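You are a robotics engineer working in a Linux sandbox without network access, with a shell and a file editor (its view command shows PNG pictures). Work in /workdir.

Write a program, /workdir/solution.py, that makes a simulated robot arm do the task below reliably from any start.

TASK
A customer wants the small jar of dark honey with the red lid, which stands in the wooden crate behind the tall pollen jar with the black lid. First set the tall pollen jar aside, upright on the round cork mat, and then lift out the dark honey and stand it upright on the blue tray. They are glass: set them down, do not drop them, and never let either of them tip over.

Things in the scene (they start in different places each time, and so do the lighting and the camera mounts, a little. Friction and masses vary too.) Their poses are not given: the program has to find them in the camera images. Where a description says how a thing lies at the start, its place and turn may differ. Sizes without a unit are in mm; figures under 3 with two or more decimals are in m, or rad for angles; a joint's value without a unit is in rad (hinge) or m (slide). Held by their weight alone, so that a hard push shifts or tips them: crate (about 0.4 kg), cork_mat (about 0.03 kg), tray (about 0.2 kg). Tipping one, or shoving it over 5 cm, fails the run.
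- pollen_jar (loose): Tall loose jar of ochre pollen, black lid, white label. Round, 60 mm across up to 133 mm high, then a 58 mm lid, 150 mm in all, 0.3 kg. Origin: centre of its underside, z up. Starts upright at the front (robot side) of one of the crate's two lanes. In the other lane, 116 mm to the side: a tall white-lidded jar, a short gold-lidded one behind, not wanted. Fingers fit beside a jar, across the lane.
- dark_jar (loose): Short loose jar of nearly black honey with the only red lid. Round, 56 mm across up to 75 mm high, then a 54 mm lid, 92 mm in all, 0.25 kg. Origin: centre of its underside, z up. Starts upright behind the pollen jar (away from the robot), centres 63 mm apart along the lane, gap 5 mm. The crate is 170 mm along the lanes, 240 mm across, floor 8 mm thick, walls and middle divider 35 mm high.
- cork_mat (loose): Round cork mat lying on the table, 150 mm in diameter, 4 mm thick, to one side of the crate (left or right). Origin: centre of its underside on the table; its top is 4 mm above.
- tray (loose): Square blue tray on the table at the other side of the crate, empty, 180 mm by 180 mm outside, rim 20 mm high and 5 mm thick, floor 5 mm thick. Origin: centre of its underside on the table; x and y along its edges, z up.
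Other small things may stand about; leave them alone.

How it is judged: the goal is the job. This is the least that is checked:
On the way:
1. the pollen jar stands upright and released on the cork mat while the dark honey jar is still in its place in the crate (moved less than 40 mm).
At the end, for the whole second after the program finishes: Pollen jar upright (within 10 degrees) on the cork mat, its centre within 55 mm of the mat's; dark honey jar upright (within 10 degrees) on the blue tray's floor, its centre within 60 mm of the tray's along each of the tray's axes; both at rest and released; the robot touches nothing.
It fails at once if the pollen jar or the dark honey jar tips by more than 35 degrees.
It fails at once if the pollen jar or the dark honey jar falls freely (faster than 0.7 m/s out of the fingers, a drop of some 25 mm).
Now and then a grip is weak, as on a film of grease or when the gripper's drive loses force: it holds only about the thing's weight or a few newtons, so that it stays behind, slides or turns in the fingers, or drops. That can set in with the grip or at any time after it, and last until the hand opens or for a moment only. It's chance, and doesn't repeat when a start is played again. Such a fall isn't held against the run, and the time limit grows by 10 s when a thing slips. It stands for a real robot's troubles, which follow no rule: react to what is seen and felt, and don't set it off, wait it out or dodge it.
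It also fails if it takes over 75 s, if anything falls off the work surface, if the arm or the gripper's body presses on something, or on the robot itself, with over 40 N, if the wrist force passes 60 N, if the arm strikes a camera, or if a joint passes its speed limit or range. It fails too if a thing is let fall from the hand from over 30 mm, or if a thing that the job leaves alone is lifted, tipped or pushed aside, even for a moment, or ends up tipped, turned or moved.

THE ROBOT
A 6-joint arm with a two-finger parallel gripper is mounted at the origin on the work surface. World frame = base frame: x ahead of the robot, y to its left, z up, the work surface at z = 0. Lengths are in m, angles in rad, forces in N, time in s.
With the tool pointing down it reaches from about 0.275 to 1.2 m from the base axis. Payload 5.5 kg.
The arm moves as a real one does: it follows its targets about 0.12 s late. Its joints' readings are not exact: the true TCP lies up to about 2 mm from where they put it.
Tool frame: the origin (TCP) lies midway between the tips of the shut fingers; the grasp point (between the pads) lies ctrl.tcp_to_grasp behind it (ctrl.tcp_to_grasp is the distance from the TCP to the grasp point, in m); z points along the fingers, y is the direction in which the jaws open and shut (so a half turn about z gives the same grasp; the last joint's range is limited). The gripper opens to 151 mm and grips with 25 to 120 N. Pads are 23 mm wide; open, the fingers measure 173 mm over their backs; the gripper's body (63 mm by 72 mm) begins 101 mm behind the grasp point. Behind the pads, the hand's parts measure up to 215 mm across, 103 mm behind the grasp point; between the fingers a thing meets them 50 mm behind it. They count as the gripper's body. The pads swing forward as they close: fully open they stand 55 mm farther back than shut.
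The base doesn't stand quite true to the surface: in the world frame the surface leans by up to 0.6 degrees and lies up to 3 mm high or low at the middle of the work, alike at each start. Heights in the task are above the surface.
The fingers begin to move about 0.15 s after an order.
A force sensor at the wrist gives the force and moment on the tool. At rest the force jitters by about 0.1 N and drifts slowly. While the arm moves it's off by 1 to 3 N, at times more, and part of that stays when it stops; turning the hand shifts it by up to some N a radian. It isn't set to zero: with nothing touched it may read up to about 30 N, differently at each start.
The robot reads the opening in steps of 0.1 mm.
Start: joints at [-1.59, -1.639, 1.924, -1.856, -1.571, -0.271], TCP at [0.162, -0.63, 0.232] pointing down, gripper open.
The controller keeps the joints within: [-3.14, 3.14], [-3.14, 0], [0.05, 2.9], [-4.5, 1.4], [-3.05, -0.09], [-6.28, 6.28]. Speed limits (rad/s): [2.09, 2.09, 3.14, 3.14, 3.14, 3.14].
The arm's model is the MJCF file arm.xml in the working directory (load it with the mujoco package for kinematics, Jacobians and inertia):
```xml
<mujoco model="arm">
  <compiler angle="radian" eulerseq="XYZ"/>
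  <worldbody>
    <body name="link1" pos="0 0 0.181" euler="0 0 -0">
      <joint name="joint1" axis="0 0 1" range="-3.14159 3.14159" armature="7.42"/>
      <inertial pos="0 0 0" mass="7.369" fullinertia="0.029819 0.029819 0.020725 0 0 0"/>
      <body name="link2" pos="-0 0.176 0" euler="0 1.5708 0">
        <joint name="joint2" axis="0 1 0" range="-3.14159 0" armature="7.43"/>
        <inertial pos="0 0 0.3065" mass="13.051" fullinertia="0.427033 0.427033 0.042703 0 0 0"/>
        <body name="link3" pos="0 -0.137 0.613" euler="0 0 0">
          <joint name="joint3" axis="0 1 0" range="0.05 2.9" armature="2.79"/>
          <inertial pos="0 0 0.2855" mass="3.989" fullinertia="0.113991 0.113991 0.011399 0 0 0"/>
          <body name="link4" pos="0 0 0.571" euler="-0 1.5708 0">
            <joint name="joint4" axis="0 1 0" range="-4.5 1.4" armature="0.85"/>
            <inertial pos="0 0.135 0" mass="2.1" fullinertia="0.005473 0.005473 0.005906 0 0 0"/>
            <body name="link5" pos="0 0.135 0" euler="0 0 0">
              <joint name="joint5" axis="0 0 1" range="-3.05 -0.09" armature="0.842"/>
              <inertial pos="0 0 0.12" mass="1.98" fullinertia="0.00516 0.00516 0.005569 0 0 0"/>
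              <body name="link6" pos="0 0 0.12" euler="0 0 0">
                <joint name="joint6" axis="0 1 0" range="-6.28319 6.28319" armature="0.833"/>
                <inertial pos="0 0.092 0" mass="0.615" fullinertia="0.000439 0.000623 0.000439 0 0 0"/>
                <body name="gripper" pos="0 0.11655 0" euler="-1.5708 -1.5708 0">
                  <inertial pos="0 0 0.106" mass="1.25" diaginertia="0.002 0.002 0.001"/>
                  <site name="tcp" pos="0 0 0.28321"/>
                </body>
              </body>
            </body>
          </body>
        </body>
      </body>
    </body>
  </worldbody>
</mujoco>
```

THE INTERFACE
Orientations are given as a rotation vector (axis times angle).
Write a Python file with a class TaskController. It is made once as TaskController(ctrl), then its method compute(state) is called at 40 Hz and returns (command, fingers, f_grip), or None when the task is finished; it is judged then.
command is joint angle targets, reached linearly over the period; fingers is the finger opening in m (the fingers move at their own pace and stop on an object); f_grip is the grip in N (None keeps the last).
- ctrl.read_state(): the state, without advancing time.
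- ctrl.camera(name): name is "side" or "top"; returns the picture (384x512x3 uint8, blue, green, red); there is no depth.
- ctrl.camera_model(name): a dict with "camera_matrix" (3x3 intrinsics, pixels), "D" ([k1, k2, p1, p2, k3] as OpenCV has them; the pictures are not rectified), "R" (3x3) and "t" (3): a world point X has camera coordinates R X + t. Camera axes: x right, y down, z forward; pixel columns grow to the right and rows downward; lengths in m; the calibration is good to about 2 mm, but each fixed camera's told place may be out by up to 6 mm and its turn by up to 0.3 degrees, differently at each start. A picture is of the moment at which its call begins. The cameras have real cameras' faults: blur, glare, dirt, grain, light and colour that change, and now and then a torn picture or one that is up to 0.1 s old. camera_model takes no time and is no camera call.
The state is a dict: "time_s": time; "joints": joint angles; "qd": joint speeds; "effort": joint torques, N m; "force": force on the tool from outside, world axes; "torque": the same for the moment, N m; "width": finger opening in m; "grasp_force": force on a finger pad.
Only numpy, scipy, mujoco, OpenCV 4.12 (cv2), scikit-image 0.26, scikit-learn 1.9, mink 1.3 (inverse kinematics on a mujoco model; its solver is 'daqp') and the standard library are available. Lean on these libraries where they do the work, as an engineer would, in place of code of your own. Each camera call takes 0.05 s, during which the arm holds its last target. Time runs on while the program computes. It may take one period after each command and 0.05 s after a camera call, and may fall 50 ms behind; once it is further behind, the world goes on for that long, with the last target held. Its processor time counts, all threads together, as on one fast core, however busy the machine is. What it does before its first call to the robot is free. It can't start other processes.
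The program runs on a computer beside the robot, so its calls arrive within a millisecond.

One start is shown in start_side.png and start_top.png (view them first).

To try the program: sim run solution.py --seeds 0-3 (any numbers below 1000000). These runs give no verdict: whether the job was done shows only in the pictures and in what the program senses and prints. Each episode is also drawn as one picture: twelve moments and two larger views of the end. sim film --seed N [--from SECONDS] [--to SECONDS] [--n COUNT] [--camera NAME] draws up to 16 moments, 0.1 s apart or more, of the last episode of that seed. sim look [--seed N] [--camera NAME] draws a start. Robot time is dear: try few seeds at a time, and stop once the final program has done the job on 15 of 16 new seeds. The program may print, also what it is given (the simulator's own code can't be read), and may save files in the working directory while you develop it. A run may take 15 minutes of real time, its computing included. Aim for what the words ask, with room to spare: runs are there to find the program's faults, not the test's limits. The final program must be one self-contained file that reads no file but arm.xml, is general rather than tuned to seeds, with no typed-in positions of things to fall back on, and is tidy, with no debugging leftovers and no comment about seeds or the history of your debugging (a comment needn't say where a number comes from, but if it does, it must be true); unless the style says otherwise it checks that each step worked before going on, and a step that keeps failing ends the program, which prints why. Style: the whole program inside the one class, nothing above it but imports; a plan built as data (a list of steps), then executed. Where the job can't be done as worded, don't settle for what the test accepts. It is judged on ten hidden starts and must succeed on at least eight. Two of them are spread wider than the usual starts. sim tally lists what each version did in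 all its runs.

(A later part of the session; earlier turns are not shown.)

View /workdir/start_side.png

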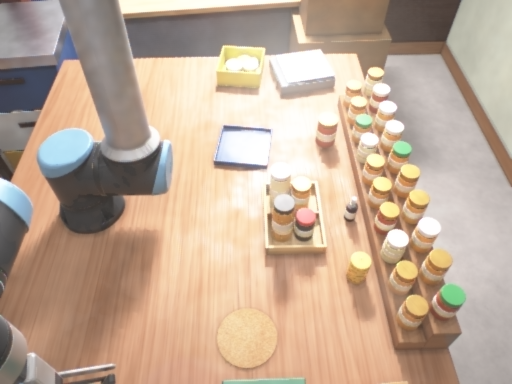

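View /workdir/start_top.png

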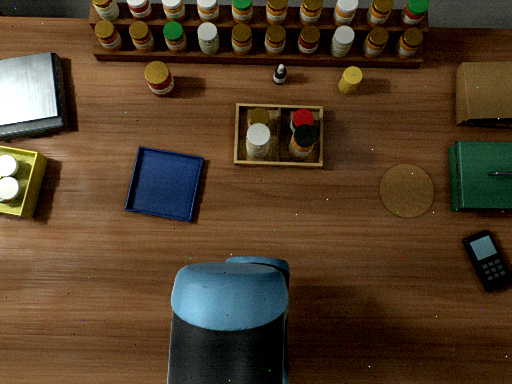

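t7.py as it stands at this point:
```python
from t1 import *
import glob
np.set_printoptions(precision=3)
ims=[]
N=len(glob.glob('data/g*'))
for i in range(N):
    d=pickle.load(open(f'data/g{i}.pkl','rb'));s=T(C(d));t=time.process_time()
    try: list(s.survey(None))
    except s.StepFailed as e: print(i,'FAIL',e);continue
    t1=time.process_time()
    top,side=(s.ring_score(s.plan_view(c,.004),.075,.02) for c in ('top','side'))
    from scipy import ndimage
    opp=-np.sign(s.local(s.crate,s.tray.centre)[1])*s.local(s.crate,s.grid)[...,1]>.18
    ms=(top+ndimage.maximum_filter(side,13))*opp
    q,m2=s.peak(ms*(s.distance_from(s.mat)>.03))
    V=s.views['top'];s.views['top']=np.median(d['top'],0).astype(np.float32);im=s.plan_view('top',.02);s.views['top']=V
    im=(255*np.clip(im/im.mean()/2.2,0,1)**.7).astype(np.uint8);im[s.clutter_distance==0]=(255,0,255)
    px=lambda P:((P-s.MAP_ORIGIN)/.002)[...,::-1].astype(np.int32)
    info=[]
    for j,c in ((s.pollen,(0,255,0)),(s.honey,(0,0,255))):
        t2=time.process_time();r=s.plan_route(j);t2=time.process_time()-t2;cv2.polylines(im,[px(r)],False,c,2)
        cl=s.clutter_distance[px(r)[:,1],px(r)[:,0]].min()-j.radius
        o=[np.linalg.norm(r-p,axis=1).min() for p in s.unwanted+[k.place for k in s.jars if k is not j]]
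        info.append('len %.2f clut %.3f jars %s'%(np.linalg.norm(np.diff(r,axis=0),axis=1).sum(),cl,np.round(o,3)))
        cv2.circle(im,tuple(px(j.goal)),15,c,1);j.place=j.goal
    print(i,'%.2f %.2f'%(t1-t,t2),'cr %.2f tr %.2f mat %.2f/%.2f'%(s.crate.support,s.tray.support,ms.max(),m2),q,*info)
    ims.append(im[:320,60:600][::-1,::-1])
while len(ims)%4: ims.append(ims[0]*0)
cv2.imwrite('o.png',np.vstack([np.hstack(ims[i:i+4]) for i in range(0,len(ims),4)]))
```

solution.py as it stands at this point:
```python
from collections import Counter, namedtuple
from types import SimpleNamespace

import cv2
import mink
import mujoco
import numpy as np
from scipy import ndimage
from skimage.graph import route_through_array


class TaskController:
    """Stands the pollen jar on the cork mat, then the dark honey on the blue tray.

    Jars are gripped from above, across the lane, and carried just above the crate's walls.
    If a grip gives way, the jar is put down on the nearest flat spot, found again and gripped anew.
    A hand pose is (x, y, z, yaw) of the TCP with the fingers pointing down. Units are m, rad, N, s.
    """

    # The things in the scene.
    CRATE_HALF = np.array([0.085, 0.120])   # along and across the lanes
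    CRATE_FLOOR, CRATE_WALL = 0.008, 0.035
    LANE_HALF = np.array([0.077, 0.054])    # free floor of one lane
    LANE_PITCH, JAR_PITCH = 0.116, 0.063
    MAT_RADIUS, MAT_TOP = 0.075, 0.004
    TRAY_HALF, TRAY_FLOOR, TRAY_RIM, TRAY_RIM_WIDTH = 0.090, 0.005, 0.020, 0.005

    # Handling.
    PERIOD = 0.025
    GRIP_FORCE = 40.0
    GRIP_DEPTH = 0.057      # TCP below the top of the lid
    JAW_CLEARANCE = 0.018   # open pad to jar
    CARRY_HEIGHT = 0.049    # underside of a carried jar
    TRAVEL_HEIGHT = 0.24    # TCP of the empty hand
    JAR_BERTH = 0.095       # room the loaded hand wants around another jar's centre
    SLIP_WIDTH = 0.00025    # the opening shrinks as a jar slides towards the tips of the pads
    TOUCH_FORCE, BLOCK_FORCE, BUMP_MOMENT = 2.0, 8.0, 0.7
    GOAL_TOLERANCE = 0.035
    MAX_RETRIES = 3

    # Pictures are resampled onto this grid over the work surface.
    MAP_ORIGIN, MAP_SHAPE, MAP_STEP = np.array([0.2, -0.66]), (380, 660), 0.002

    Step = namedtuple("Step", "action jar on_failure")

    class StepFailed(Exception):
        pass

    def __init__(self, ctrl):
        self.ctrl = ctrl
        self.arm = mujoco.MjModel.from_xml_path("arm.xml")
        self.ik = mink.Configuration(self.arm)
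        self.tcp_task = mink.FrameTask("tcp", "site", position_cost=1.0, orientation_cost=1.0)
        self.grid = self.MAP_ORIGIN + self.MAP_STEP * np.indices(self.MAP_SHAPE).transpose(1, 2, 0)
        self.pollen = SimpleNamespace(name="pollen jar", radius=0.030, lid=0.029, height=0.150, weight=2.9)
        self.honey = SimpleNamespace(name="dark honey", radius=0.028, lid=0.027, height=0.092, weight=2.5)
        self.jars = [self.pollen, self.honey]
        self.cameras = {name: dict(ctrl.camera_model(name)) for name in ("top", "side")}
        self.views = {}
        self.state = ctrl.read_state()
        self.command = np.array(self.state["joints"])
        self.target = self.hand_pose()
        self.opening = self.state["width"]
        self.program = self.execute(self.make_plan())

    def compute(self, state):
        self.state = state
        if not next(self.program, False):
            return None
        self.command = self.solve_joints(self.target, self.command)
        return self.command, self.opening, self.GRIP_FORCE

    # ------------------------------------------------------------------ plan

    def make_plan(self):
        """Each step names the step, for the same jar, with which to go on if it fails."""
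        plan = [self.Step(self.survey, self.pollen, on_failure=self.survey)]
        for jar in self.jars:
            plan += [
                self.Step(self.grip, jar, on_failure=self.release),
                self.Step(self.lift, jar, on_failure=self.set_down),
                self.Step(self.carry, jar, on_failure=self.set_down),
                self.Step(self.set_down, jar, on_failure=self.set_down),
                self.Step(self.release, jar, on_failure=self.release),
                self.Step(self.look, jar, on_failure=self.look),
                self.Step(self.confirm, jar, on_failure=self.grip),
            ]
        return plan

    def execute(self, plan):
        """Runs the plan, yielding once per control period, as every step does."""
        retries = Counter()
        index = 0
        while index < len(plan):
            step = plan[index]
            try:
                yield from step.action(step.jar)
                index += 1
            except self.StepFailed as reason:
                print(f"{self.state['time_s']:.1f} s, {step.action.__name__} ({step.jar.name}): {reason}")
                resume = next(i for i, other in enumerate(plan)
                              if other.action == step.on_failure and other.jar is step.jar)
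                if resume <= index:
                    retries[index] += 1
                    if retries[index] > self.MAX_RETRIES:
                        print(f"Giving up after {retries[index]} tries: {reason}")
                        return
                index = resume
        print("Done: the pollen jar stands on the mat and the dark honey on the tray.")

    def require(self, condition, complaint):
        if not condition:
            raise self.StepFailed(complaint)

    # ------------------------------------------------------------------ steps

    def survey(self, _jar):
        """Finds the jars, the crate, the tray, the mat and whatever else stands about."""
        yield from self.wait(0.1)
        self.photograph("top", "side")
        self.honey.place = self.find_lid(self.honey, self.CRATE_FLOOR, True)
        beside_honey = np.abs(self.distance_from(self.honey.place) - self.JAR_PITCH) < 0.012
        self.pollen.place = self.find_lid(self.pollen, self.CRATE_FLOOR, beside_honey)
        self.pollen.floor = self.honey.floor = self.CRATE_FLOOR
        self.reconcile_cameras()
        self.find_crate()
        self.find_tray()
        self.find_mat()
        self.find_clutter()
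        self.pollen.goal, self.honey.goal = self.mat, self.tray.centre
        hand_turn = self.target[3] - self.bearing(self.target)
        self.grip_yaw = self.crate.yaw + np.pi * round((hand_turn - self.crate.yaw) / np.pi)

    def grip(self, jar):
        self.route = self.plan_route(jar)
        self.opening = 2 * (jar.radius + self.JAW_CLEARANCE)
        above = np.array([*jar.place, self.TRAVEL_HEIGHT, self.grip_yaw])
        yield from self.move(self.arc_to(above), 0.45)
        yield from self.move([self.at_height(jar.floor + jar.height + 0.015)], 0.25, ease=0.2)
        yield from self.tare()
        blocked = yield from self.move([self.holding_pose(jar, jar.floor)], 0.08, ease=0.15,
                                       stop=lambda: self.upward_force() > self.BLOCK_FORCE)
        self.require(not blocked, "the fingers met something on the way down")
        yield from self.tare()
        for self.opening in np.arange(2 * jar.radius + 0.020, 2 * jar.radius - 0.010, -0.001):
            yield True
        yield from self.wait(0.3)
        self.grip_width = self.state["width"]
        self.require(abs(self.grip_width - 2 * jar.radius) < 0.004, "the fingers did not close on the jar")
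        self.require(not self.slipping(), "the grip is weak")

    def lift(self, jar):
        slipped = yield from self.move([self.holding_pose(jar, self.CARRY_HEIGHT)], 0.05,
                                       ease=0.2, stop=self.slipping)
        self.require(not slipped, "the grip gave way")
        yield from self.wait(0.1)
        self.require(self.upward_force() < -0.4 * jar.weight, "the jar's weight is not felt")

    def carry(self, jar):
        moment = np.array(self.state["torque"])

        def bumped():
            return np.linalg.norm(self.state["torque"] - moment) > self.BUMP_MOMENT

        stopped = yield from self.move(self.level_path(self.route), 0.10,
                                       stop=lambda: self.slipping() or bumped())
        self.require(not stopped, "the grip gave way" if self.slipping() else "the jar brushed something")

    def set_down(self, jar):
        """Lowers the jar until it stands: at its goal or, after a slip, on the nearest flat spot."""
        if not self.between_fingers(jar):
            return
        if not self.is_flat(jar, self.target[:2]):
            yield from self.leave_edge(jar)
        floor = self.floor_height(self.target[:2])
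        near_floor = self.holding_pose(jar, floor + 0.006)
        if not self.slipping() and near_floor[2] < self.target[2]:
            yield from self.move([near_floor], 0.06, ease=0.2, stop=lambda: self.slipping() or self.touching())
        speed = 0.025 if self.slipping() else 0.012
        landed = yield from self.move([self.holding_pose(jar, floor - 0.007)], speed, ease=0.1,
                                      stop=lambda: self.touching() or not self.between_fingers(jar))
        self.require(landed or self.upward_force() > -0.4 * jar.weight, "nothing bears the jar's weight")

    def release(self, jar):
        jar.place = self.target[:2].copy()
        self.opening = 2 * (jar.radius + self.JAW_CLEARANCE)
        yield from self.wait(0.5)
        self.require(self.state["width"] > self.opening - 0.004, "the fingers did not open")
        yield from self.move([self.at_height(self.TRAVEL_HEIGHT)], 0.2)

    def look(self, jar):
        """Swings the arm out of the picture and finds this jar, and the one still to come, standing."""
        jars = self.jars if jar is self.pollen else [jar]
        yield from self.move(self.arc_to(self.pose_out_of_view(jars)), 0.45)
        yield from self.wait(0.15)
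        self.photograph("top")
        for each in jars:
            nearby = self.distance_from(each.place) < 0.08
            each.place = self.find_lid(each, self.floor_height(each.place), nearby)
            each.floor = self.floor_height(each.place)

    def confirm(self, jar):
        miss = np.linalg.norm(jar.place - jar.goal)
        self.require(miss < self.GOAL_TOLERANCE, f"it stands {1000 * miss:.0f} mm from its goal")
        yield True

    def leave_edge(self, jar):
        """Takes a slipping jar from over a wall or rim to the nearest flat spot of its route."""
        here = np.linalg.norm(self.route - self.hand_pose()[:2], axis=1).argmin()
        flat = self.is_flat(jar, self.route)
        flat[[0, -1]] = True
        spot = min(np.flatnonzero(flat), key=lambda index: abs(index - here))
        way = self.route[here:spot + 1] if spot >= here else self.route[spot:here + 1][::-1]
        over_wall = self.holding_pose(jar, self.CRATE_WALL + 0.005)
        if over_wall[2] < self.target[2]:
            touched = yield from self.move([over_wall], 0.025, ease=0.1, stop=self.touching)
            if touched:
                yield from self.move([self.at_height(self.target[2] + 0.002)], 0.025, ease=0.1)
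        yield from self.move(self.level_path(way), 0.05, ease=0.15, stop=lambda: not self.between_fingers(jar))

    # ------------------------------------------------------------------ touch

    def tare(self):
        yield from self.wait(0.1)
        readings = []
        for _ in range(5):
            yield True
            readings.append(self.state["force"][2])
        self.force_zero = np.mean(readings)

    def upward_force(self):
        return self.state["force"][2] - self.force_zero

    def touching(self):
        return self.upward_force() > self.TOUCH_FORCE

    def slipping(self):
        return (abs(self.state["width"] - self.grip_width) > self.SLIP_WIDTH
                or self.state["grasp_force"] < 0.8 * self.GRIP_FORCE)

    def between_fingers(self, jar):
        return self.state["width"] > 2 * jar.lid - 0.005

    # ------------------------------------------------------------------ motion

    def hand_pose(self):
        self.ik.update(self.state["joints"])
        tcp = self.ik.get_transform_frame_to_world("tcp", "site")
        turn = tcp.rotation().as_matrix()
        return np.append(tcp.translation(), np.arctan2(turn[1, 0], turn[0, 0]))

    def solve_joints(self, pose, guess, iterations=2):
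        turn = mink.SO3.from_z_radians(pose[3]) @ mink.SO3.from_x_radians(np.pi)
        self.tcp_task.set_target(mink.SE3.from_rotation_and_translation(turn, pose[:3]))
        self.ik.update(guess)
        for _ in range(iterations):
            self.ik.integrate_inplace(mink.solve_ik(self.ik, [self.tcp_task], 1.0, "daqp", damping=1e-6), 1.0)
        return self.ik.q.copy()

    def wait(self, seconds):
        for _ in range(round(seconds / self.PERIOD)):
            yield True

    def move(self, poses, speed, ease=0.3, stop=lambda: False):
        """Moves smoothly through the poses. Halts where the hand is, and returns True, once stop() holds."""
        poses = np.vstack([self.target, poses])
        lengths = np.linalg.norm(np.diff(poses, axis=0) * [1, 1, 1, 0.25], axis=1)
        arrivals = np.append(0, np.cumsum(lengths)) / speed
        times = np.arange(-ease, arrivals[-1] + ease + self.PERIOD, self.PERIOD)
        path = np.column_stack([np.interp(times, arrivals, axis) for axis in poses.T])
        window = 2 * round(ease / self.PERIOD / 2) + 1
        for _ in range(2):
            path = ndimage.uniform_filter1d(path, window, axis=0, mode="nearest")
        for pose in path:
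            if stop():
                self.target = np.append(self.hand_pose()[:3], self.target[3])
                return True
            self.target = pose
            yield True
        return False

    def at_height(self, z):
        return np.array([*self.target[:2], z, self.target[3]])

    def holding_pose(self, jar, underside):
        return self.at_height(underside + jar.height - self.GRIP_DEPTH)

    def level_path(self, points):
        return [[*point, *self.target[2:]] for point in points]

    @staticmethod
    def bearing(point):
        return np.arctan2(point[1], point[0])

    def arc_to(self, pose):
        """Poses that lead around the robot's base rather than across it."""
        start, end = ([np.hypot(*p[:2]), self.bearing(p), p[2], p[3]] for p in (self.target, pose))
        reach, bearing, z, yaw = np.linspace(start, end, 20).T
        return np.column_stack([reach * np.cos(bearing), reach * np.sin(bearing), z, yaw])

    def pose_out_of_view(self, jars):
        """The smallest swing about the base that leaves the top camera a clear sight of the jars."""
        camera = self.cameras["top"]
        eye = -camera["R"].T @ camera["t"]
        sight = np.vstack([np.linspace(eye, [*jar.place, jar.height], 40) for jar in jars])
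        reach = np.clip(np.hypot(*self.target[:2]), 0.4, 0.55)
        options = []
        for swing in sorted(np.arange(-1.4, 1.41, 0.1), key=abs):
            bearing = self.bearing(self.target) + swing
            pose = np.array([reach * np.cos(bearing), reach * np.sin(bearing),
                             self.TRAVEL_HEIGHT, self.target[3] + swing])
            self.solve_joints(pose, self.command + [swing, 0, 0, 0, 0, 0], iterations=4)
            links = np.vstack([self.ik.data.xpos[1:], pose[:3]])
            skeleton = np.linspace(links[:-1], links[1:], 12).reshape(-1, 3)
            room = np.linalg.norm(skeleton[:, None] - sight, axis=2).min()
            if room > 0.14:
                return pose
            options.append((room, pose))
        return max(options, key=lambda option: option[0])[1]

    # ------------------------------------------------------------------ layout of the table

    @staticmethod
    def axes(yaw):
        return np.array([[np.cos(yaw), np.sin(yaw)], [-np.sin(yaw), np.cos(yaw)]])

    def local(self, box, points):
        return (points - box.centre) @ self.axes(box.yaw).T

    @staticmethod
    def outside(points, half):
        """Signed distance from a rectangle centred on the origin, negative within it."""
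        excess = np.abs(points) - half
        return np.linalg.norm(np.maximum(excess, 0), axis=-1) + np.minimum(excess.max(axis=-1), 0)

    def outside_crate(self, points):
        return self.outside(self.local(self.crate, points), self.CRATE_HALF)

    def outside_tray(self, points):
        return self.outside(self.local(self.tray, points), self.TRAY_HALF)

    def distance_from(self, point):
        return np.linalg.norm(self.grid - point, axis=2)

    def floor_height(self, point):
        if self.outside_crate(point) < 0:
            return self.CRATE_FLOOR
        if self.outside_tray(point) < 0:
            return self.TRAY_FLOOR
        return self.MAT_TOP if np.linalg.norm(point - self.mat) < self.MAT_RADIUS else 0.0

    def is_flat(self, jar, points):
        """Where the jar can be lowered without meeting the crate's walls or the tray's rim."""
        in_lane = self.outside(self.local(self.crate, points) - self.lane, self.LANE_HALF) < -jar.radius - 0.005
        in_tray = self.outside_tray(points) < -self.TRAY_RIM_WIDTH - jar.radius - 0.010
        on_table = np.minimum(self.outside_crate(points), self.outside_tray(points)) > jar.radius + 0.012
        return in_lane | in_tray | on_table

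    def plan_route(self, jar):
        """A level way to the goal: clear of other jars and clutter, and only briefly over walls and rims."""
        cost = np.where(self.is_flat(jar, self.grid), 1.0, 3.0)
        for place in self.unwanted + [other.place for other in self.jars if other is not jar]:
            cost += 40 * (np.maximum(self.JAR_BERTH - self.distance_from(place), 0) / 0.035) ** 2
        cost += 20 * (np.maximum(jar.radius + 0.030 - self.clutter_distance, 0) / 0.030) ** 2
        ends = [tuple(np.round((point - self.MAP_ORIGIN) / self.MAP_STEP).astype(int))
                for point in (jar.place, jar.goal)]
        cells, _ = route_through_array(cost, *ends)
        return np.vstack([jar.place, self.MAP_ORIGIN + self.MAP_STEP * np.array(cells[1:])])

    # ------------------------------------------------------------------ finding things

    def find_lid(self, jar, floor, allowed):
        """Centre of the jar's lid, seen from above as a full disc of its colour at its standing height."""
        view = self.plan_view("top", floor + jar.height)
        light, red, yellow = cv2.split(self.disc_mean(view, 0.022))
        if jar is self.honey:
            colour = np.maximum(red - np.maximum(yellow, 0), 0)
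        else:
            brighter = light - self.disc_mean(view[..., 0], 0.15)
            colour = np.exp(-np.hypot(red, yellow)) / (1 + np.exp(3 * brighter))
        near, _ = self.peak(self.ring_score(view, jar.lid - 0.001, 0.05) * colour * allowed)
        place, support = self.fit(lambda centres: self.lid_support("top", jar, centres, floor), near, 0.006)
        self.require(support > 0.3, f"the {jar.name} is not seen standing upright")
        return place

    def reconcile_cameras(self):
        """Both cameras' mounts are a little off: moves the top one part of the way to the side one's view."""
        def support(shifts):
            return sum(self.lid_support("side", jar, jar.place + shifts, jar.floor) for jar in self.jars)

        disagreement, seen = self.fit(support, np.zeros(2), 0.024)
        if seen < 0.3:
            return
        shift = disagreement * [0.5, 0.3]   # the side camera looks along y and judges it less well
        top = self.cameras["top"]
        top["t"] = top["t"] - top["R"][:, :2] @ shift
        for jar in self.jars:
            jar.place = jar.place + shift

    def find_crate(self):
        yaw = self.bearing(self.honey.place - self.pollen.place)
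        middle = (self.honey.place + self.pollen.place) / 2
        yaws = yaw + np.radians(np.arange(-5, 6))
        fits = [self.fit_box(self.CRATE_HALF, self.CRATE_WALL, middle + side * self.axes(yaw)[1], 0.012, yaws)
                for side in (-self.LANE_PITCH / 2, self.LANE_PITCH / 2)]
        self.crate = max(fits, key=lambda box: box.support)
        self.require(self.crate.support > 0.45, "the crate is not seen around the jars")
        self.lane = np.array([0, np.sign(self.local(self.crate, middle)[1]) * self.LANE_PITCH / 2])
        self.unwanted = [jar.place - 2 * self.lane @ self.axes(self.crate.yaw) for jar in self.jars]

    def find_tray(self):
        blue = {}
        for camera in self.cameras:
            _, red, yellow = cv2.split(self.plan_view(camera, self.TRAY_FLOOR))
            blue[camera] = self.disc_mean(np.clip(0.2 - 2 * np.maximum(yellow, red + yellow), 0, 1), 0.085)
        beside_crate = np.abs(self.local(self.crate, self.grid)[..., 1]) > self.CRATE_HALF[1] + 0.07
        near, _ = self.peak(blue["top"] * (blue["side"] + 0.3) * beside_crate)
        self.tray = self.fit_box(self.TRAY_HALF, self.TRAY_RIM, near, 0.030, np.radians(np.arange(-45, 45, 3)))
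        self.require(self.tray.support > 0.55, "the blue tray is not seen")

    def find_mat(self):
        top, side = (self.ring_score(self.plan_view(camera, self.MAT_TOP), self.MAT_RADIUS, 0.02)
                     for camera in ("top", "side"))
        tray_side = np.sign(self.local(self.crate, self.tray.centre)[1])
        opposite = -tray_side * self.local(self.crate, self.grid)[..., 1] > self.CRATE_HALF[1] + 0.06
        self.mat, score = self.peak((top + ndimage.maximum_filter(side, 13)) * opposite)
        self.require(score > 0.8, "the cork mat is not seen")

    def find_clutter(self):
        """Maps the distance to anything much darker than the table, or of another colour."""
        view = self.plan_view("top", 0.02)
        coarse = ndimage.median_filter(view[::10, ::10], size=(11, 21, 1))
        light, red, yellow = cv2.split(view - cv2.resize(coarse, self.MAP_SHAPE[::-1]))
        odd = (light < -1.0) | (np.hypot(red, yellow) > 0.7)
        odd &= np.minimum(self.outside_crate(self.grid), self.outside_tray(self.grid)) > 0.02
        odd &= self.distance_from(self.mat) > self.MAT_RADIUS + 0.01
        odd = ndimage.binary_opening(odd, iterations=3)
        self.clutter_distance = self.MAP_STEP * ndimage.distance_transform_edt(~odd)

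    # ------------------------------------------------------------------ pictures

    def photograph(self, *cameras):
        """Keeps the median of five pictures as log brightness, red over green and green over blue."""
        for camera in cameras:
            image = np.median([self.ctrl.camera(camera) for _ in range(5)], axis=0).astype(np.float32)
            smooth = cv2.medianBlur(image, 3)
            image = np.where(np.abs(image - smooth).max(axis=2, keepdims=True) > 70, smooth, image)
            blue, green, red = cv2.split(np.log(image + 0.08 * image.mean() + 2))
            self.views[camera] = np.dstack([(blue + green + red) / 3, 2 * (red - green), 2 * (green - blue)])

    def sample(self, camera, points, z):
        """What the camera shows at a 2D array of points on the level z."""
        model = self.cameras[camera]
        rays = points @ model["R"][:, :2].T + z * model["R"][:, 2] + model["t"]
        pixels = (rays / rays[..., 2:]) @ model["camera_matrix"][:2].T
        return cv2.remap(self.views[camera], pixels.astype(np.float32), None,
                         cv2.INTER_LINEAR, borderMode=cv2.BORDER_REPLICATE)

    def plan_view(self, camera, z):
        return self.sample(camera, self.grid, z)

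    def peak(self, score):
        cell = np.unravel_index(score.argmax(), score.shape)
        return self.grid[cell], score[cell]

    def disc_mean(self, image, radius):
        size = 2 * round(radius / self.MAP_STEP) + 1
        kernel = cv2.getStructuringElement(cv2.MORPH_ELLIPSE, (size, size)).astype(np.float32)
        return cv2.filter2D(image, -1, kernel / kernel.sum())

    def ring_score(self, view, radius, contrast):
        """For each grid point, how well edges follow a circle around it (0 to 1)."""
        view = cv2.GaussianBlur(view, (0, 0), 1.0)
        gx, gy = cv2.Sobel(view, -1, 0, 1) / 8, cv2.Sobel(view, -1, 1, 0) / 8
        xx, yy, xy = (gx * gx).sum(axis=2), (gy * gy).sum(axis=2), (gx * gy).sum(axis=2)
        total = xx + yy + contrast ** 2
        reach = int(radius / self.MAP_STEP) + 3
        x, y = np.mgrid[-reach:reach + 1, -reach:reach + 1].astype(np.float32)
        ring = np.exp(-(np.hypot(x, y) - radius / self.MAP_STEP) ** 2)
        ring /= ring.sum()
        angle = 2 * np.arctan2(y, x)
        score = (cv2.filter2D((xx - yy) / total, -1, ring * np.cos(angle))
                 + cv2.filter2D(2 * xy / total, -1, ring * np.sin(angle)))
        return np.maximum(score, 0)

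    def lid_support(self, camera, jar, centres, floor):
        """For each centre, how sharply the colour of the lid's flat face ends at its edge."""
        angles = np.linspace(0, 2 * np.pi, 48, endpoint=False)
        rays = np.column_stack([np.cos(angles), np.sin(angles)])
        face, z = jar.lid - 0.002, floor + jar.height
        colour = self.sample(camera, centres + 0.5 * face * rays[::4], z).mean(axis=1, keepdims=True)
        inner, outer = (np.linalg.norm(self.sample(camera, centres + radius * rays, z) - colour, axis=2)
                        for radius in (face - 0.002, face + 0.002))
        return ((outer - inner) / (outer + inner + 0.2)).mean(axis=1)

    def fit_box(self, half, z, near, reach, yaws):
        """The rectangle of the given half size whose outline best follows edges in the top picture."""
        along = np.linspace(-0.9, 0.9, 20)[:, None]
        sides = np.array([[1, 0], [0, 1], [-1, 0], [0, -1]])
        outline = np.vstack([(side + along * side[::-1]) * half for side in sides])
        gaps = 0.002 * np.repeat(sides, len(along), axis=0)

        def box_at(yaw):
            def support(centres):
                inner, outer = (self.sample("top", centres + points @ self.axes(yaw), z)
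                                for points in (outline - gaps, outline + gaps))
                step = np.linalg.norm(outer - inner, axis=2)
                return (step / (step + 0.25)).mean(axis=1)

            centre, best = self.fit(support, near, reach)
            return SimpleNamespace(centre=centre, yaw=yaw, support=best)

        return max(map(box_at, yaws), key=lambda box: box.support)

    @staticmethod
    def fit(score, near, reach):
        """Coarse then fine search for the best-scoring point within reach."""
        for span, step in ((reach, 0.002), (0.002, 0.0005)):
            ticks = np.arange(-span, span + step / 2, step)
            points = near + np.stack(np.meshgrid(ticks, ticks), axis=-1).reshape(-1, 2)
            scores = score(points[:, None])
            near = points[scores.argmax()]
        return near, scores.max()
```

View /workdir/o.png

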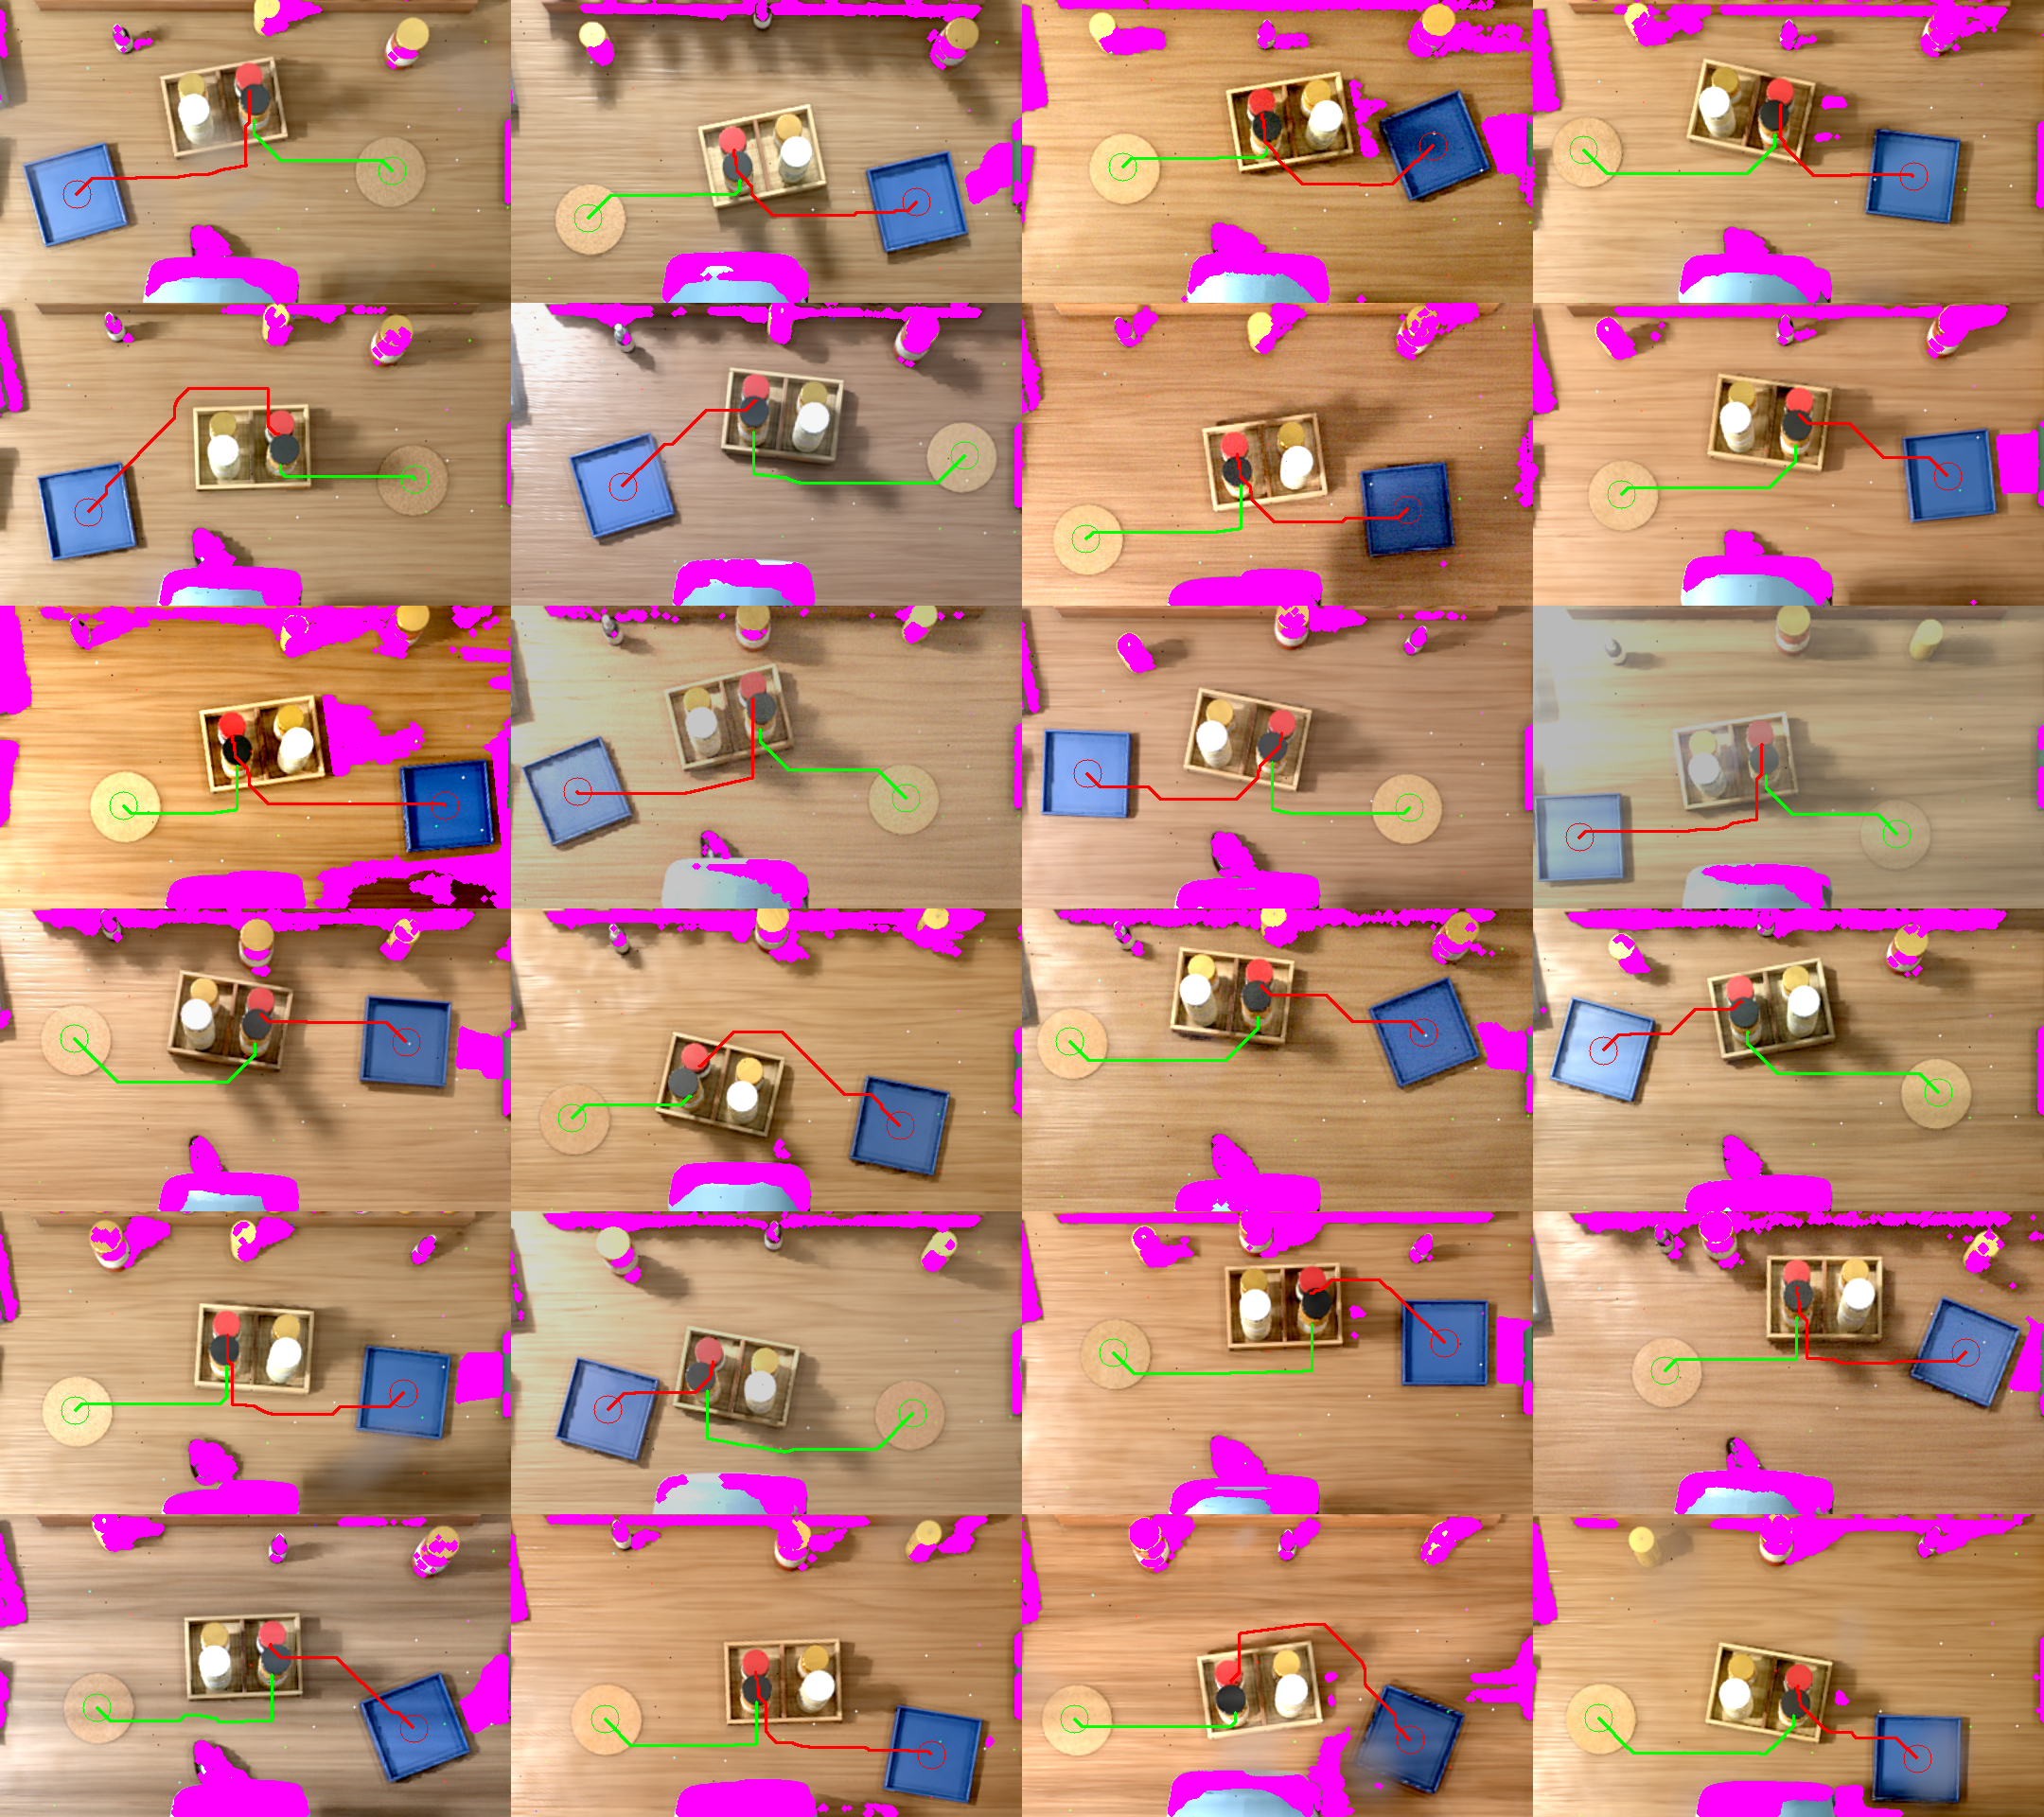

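```bash
cd /workdir; python - <<'E'
s=open('solution.py').read()
a=s.index('    def find_mat');b=s.index('    # ------------------------------------------------------------------ pictures')
s=s[:a]+'''    def find_mat(self):
        """A circle of the mat's size in both pictures, plain inside, across the crate from the tray."""
        top, side = (self.plan_view(camera, self.MAT_TOP) for camera in ("top", "side"))
        rings = (self.ring_score(top, self.MAT_RADIUS, 0.02)
                 + ndimage.maximum_filter(self.ring_score(side, self.MAT_RADIUS, 0.02), 13))
        top = cv2.GaussianBlur(top, (0, 0), 3)
        variance = (self.disc_mean(top ** 2, 0.06) - self.disc_mean(top, 0.06) ** 2).sum(axis=2)
        tray_side = np.sign(self.local(self.crate, self.tray.centre)[1])
        opposite = -tray_side * self.local(self.crate, self.grid)[..., 1] > self.CRATE_HALF[1] + 0.06
        self.mat, score = self.peak(rings / (1 + variance / 0.4) * opposite)
        self.require(score > 0.65, "the cork mat is not seen")

    def find_clutter(self):
        """Maps the distance to whatever is too dark for a shadow, or well lit and unlike the table in colour.

        The black and the red lid set the scale, so that haze and exposure matter little.
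        """
        view = self.plan_view("top", 0.02)
        table = np.median(view, axis=(0, 1))
        black, red = (self.sample("top", jar.place + np.linspace(-0.01, 0.01, 9)[None, :, None],
                                  jar.floor + jar.height).mean(axis=(0, 1)) - table for jar in self.jars)
        coarse = ndimage.median_filter(view[::10, ::10], size=(11, 21, 1))
        change = view - cv2.resize(coarse, self.MAP_SHAPE[::-1])
        darkness = change[..., 0] / black[0]
        colour = np.linalg.norm(change[..., 1:], axis=2) / np.linalg.norm(red[1:])
        odd = (darkness > 0.85) | ((darkness < 0.3) & (colour > 0.3))
        odd &= np.minimum(self.outside_crate(self.grid), self.outside_tray(self.grid)) > 0.02
        odd &= self.distance_from(self.mat) > self.MAT_RADIUS + 0.01
        odd = ndimage.binary_opening(odd, iterations=3)
        self.clutter_distance = self.MAP_STEP * ndimage.distance_transform_edt(~odd)

'''+s[b:]
s=s.replace('''        cost = np.where(self.is_flat(jar, self.grid), 1.0, 3.0)
''','''        cost = np.where(self.is_flat(jar, self.grid), 1.0, 3.0)
        cost += 10 * (self.local(self.crate, self.grid)[..., 0] > self.CRATE_HALF[0])  # the jars hide this ground
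''')
open('solution.py','w').write(s)
t=open('t7.py').read()
t=t.replace("ms=(top+ndimage.maximum_filter(side,13))*opp","T_=cv2.GaussianBlur(s.plan_view('top',.004),(0,0),3);var=(s.disc_mean(T_**2,.06)-s.disc_mean(T_,.06)**2).sum(2);ms=(top+ndimage.maximum_filter(side,13))*opp/(1+var/.4)")
open('t7.py','w').write(t)
E
python t7.py
```

View /workdir/o.png

```text
0 0.92 0.12 cr 0.73 tr 0.86 mat 1.42/0.55 [ 0.474 -0.46 ] len 0.35 clut 0.040 jars [0.114 0.133 0.066] len 0.55 clut 0.068 jars [0.095 0.115 0.308]
1 0.88 0.11 cr 0.74 tr 0.89 mat 1.66/0.74 [0.396 0.352] len 0.36 clut 0.019 jars [0.116 0.134 0.065] len 0.56 clut 0.082 jars [0.127 0.084 0.341]
2 0.88 0.10 cr 0.84 tr 0.90 mat 1.22/0.61 [0.568 0.156] len 0.33 clut 0.106 jars [0.116 0.136 0.066] len 0.50 clut 0.082 jars [0.1   0.116 0.305]
3 0.85 0.09 cr 0.75 tr 0.89 mat 1.49/0.59 [0.498 0.414] len 0.47 clut 0.074 jars [0.108 0.135 0.065] len 0.34 clut 0.093 jars [0.131 0.116 0.428]
4 0.87 0.11 cr 0.79 tr 0.90 mat 1.18/0.42 [ 0.536 -0.6  ] len 0.31 clut 0.147 jars [0.116 0.134 0.065] len 0.56 clut 0.018 jars [0.089 0.116 0.291]
5 0.89 0.10 cr 0.71 tr 0.84 mat 1.77/0.59 [ 0.534 -0.444] len 0.60 clut 0.028 jars [0.114 0.131 0.066] len 0.36 clut 0.100 jars [0.136 0.116 0.456]
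6 0.88 0.10 cr 0.75 tr 0.91 mat 1.31/0.58 [0.764 0.654] len 0.43 clut 0.060 jars [0.115 0.134 0.065] len 0.47 clut 0.072 jars [0.095 0.115 0.352]
7 0.85 0.10 cr 0.71 tr 0.88 mat 1.22/0.52 [0.732 0.442] len 0.43 clut 0.060 jars [0.108 0.135 0.065] len 0.37 clut 0.086 jars [0.131 0.116 0.411]
8 0.83 0.10 cr 0.87 tr 0.93 mat 1.45/0.59 [0.544 0.168] len 0.34 clut 0.100 jars [0.116 0.131 0.063] len 0.55 clut 0.056 jars [0.097 0.116 0.258]
9 0.86 0.11 cr 0.71 tr 0.85 mat 1.44/0.49 [ 0.874 -0.538] len 0.38 clut 0.153 jars [0.113 0.134 0.066] len 0.56 clut 0.058 jars [0.097 0.112 0.327]
10 0.86 0.11 cr 0.65 tr 0.87 mat 1.66/0.48 [ 0.454 -0.454] len 0.40 clut 0.055 jars [0.116 0.128 0.065] len 0.52 clut 0.040 jars [0.094 0.116 0.303]
11 0.87 0.10 cr 0.64 tr 0.75 mat 1.00/0.58 [ 0.888 -0.382] len 0.38 clut 0.030 jars [0.115 0.132 0.066] len 0.56 clut 0.030 jars [0.095 0.114 0.298]
12 0.87 0.10 cr 0.72 tr 0.85 mat 1.30/0.65 [0.61  0.242] len 0.47 clut 0.084 jars [0.102 0.132 0.063] len 0.33 clut 0.054 jars [0.132 0.116 0.396]
13 0.87 0.11 cr 0.78 tr 0.89 mat 1.03/0.60 [0.706 0.644] len 0.27 clut 0.075 jars [0.116 0.135 0.065] len 0.55 clut 0.055 jars [0.121 0.088 0.289]
14 0.91 0.10 cr 0.78 tr 0.89 mat 1.34/0.59 [0.662 0.292] len 0.47 clut 0.054 jars [0.105 0.136 0.066] len 0.39 clut 0.062 jars [0.132 0.116 0.419]
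15 0.86 0.10 cr 0.79 tr 0.88 mat 1.54/0.53 [ 0.458 -0.462] len 0.51 clut 0.030 jars [0.116 0.133 0.066] len 0.34 clut 0.055 jars [0.133 0.116 0.457]
16 0.87 0.10 cr 0.74 tr 0.86 mat 1.29/0.57 [0.572 0.19 ] len 0.40 clut 0.046 jars [0.115 0.131 0.066] len 0.54 clut 0.056 jars [0.095 0.115 0.332]
17 0.91 0.08 cr 0.73 tr 0.87 mat 1.21/0.58 [ 0.458 -0.448] len 0.58 clut 0.020 jars [0.097 0.133 0.064] len 0.28 clut 0.125 jars [0.118 0.114 0.434]
18 0.89 0.09 cr 0.80 tr 0.90 mat 1.30/0.58 [0.522 0.322] len 0.54 clut 0.102 jars [0.1   0.135 0.066] len 0.33 clut 0.082 jars [0.131 0.116 0.434]
19 0.92 0.12 cr 0.80 tr 0.87 mat 1.22/0.56 [0.774 0.612] len 0.37 clut 0.030 jars [0.116 0.132 0.065] len 0.62 clut 0.028 jars [0.117 0.116 0.268]
20 0.87 0.09 cr 0.77 tr 0.88 mat 1.60/0.76 [0.446 0.308] len 0.49 clut 0.020 jars [0.088 0.133 0.064] len 0.38 clut 0.034 jars [0.128 0.115 0.388]
21 0.88 0.10 cr 0.79 tr 0.89 mat 1.32/0.59 [0.388 0.316] len 0.43 clut 0.044 jars [0.115 0.133 0.065] len 0.50 clut 0.048 jars [0.095 0.113 0.328]
22 0.87 0.11 cr 0.75 tr 0.86 mat 1.49/0.63 [0.388 0.452] len 0.37 clut 0.064 jars [0.116 0.133 0.064] len 0.56 clut 0.068 jars [0.126 0.089 0.34 ]
23 0.84 0.09 cr 0.79 tr 0.85 mat 1.36/0.57 [0.386 0.378] len 0.49 clut 0.028 jars [0.103 0.133 0.063] len 0.32 clut 0.085 jars [0.128 0.116 0.425]
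```

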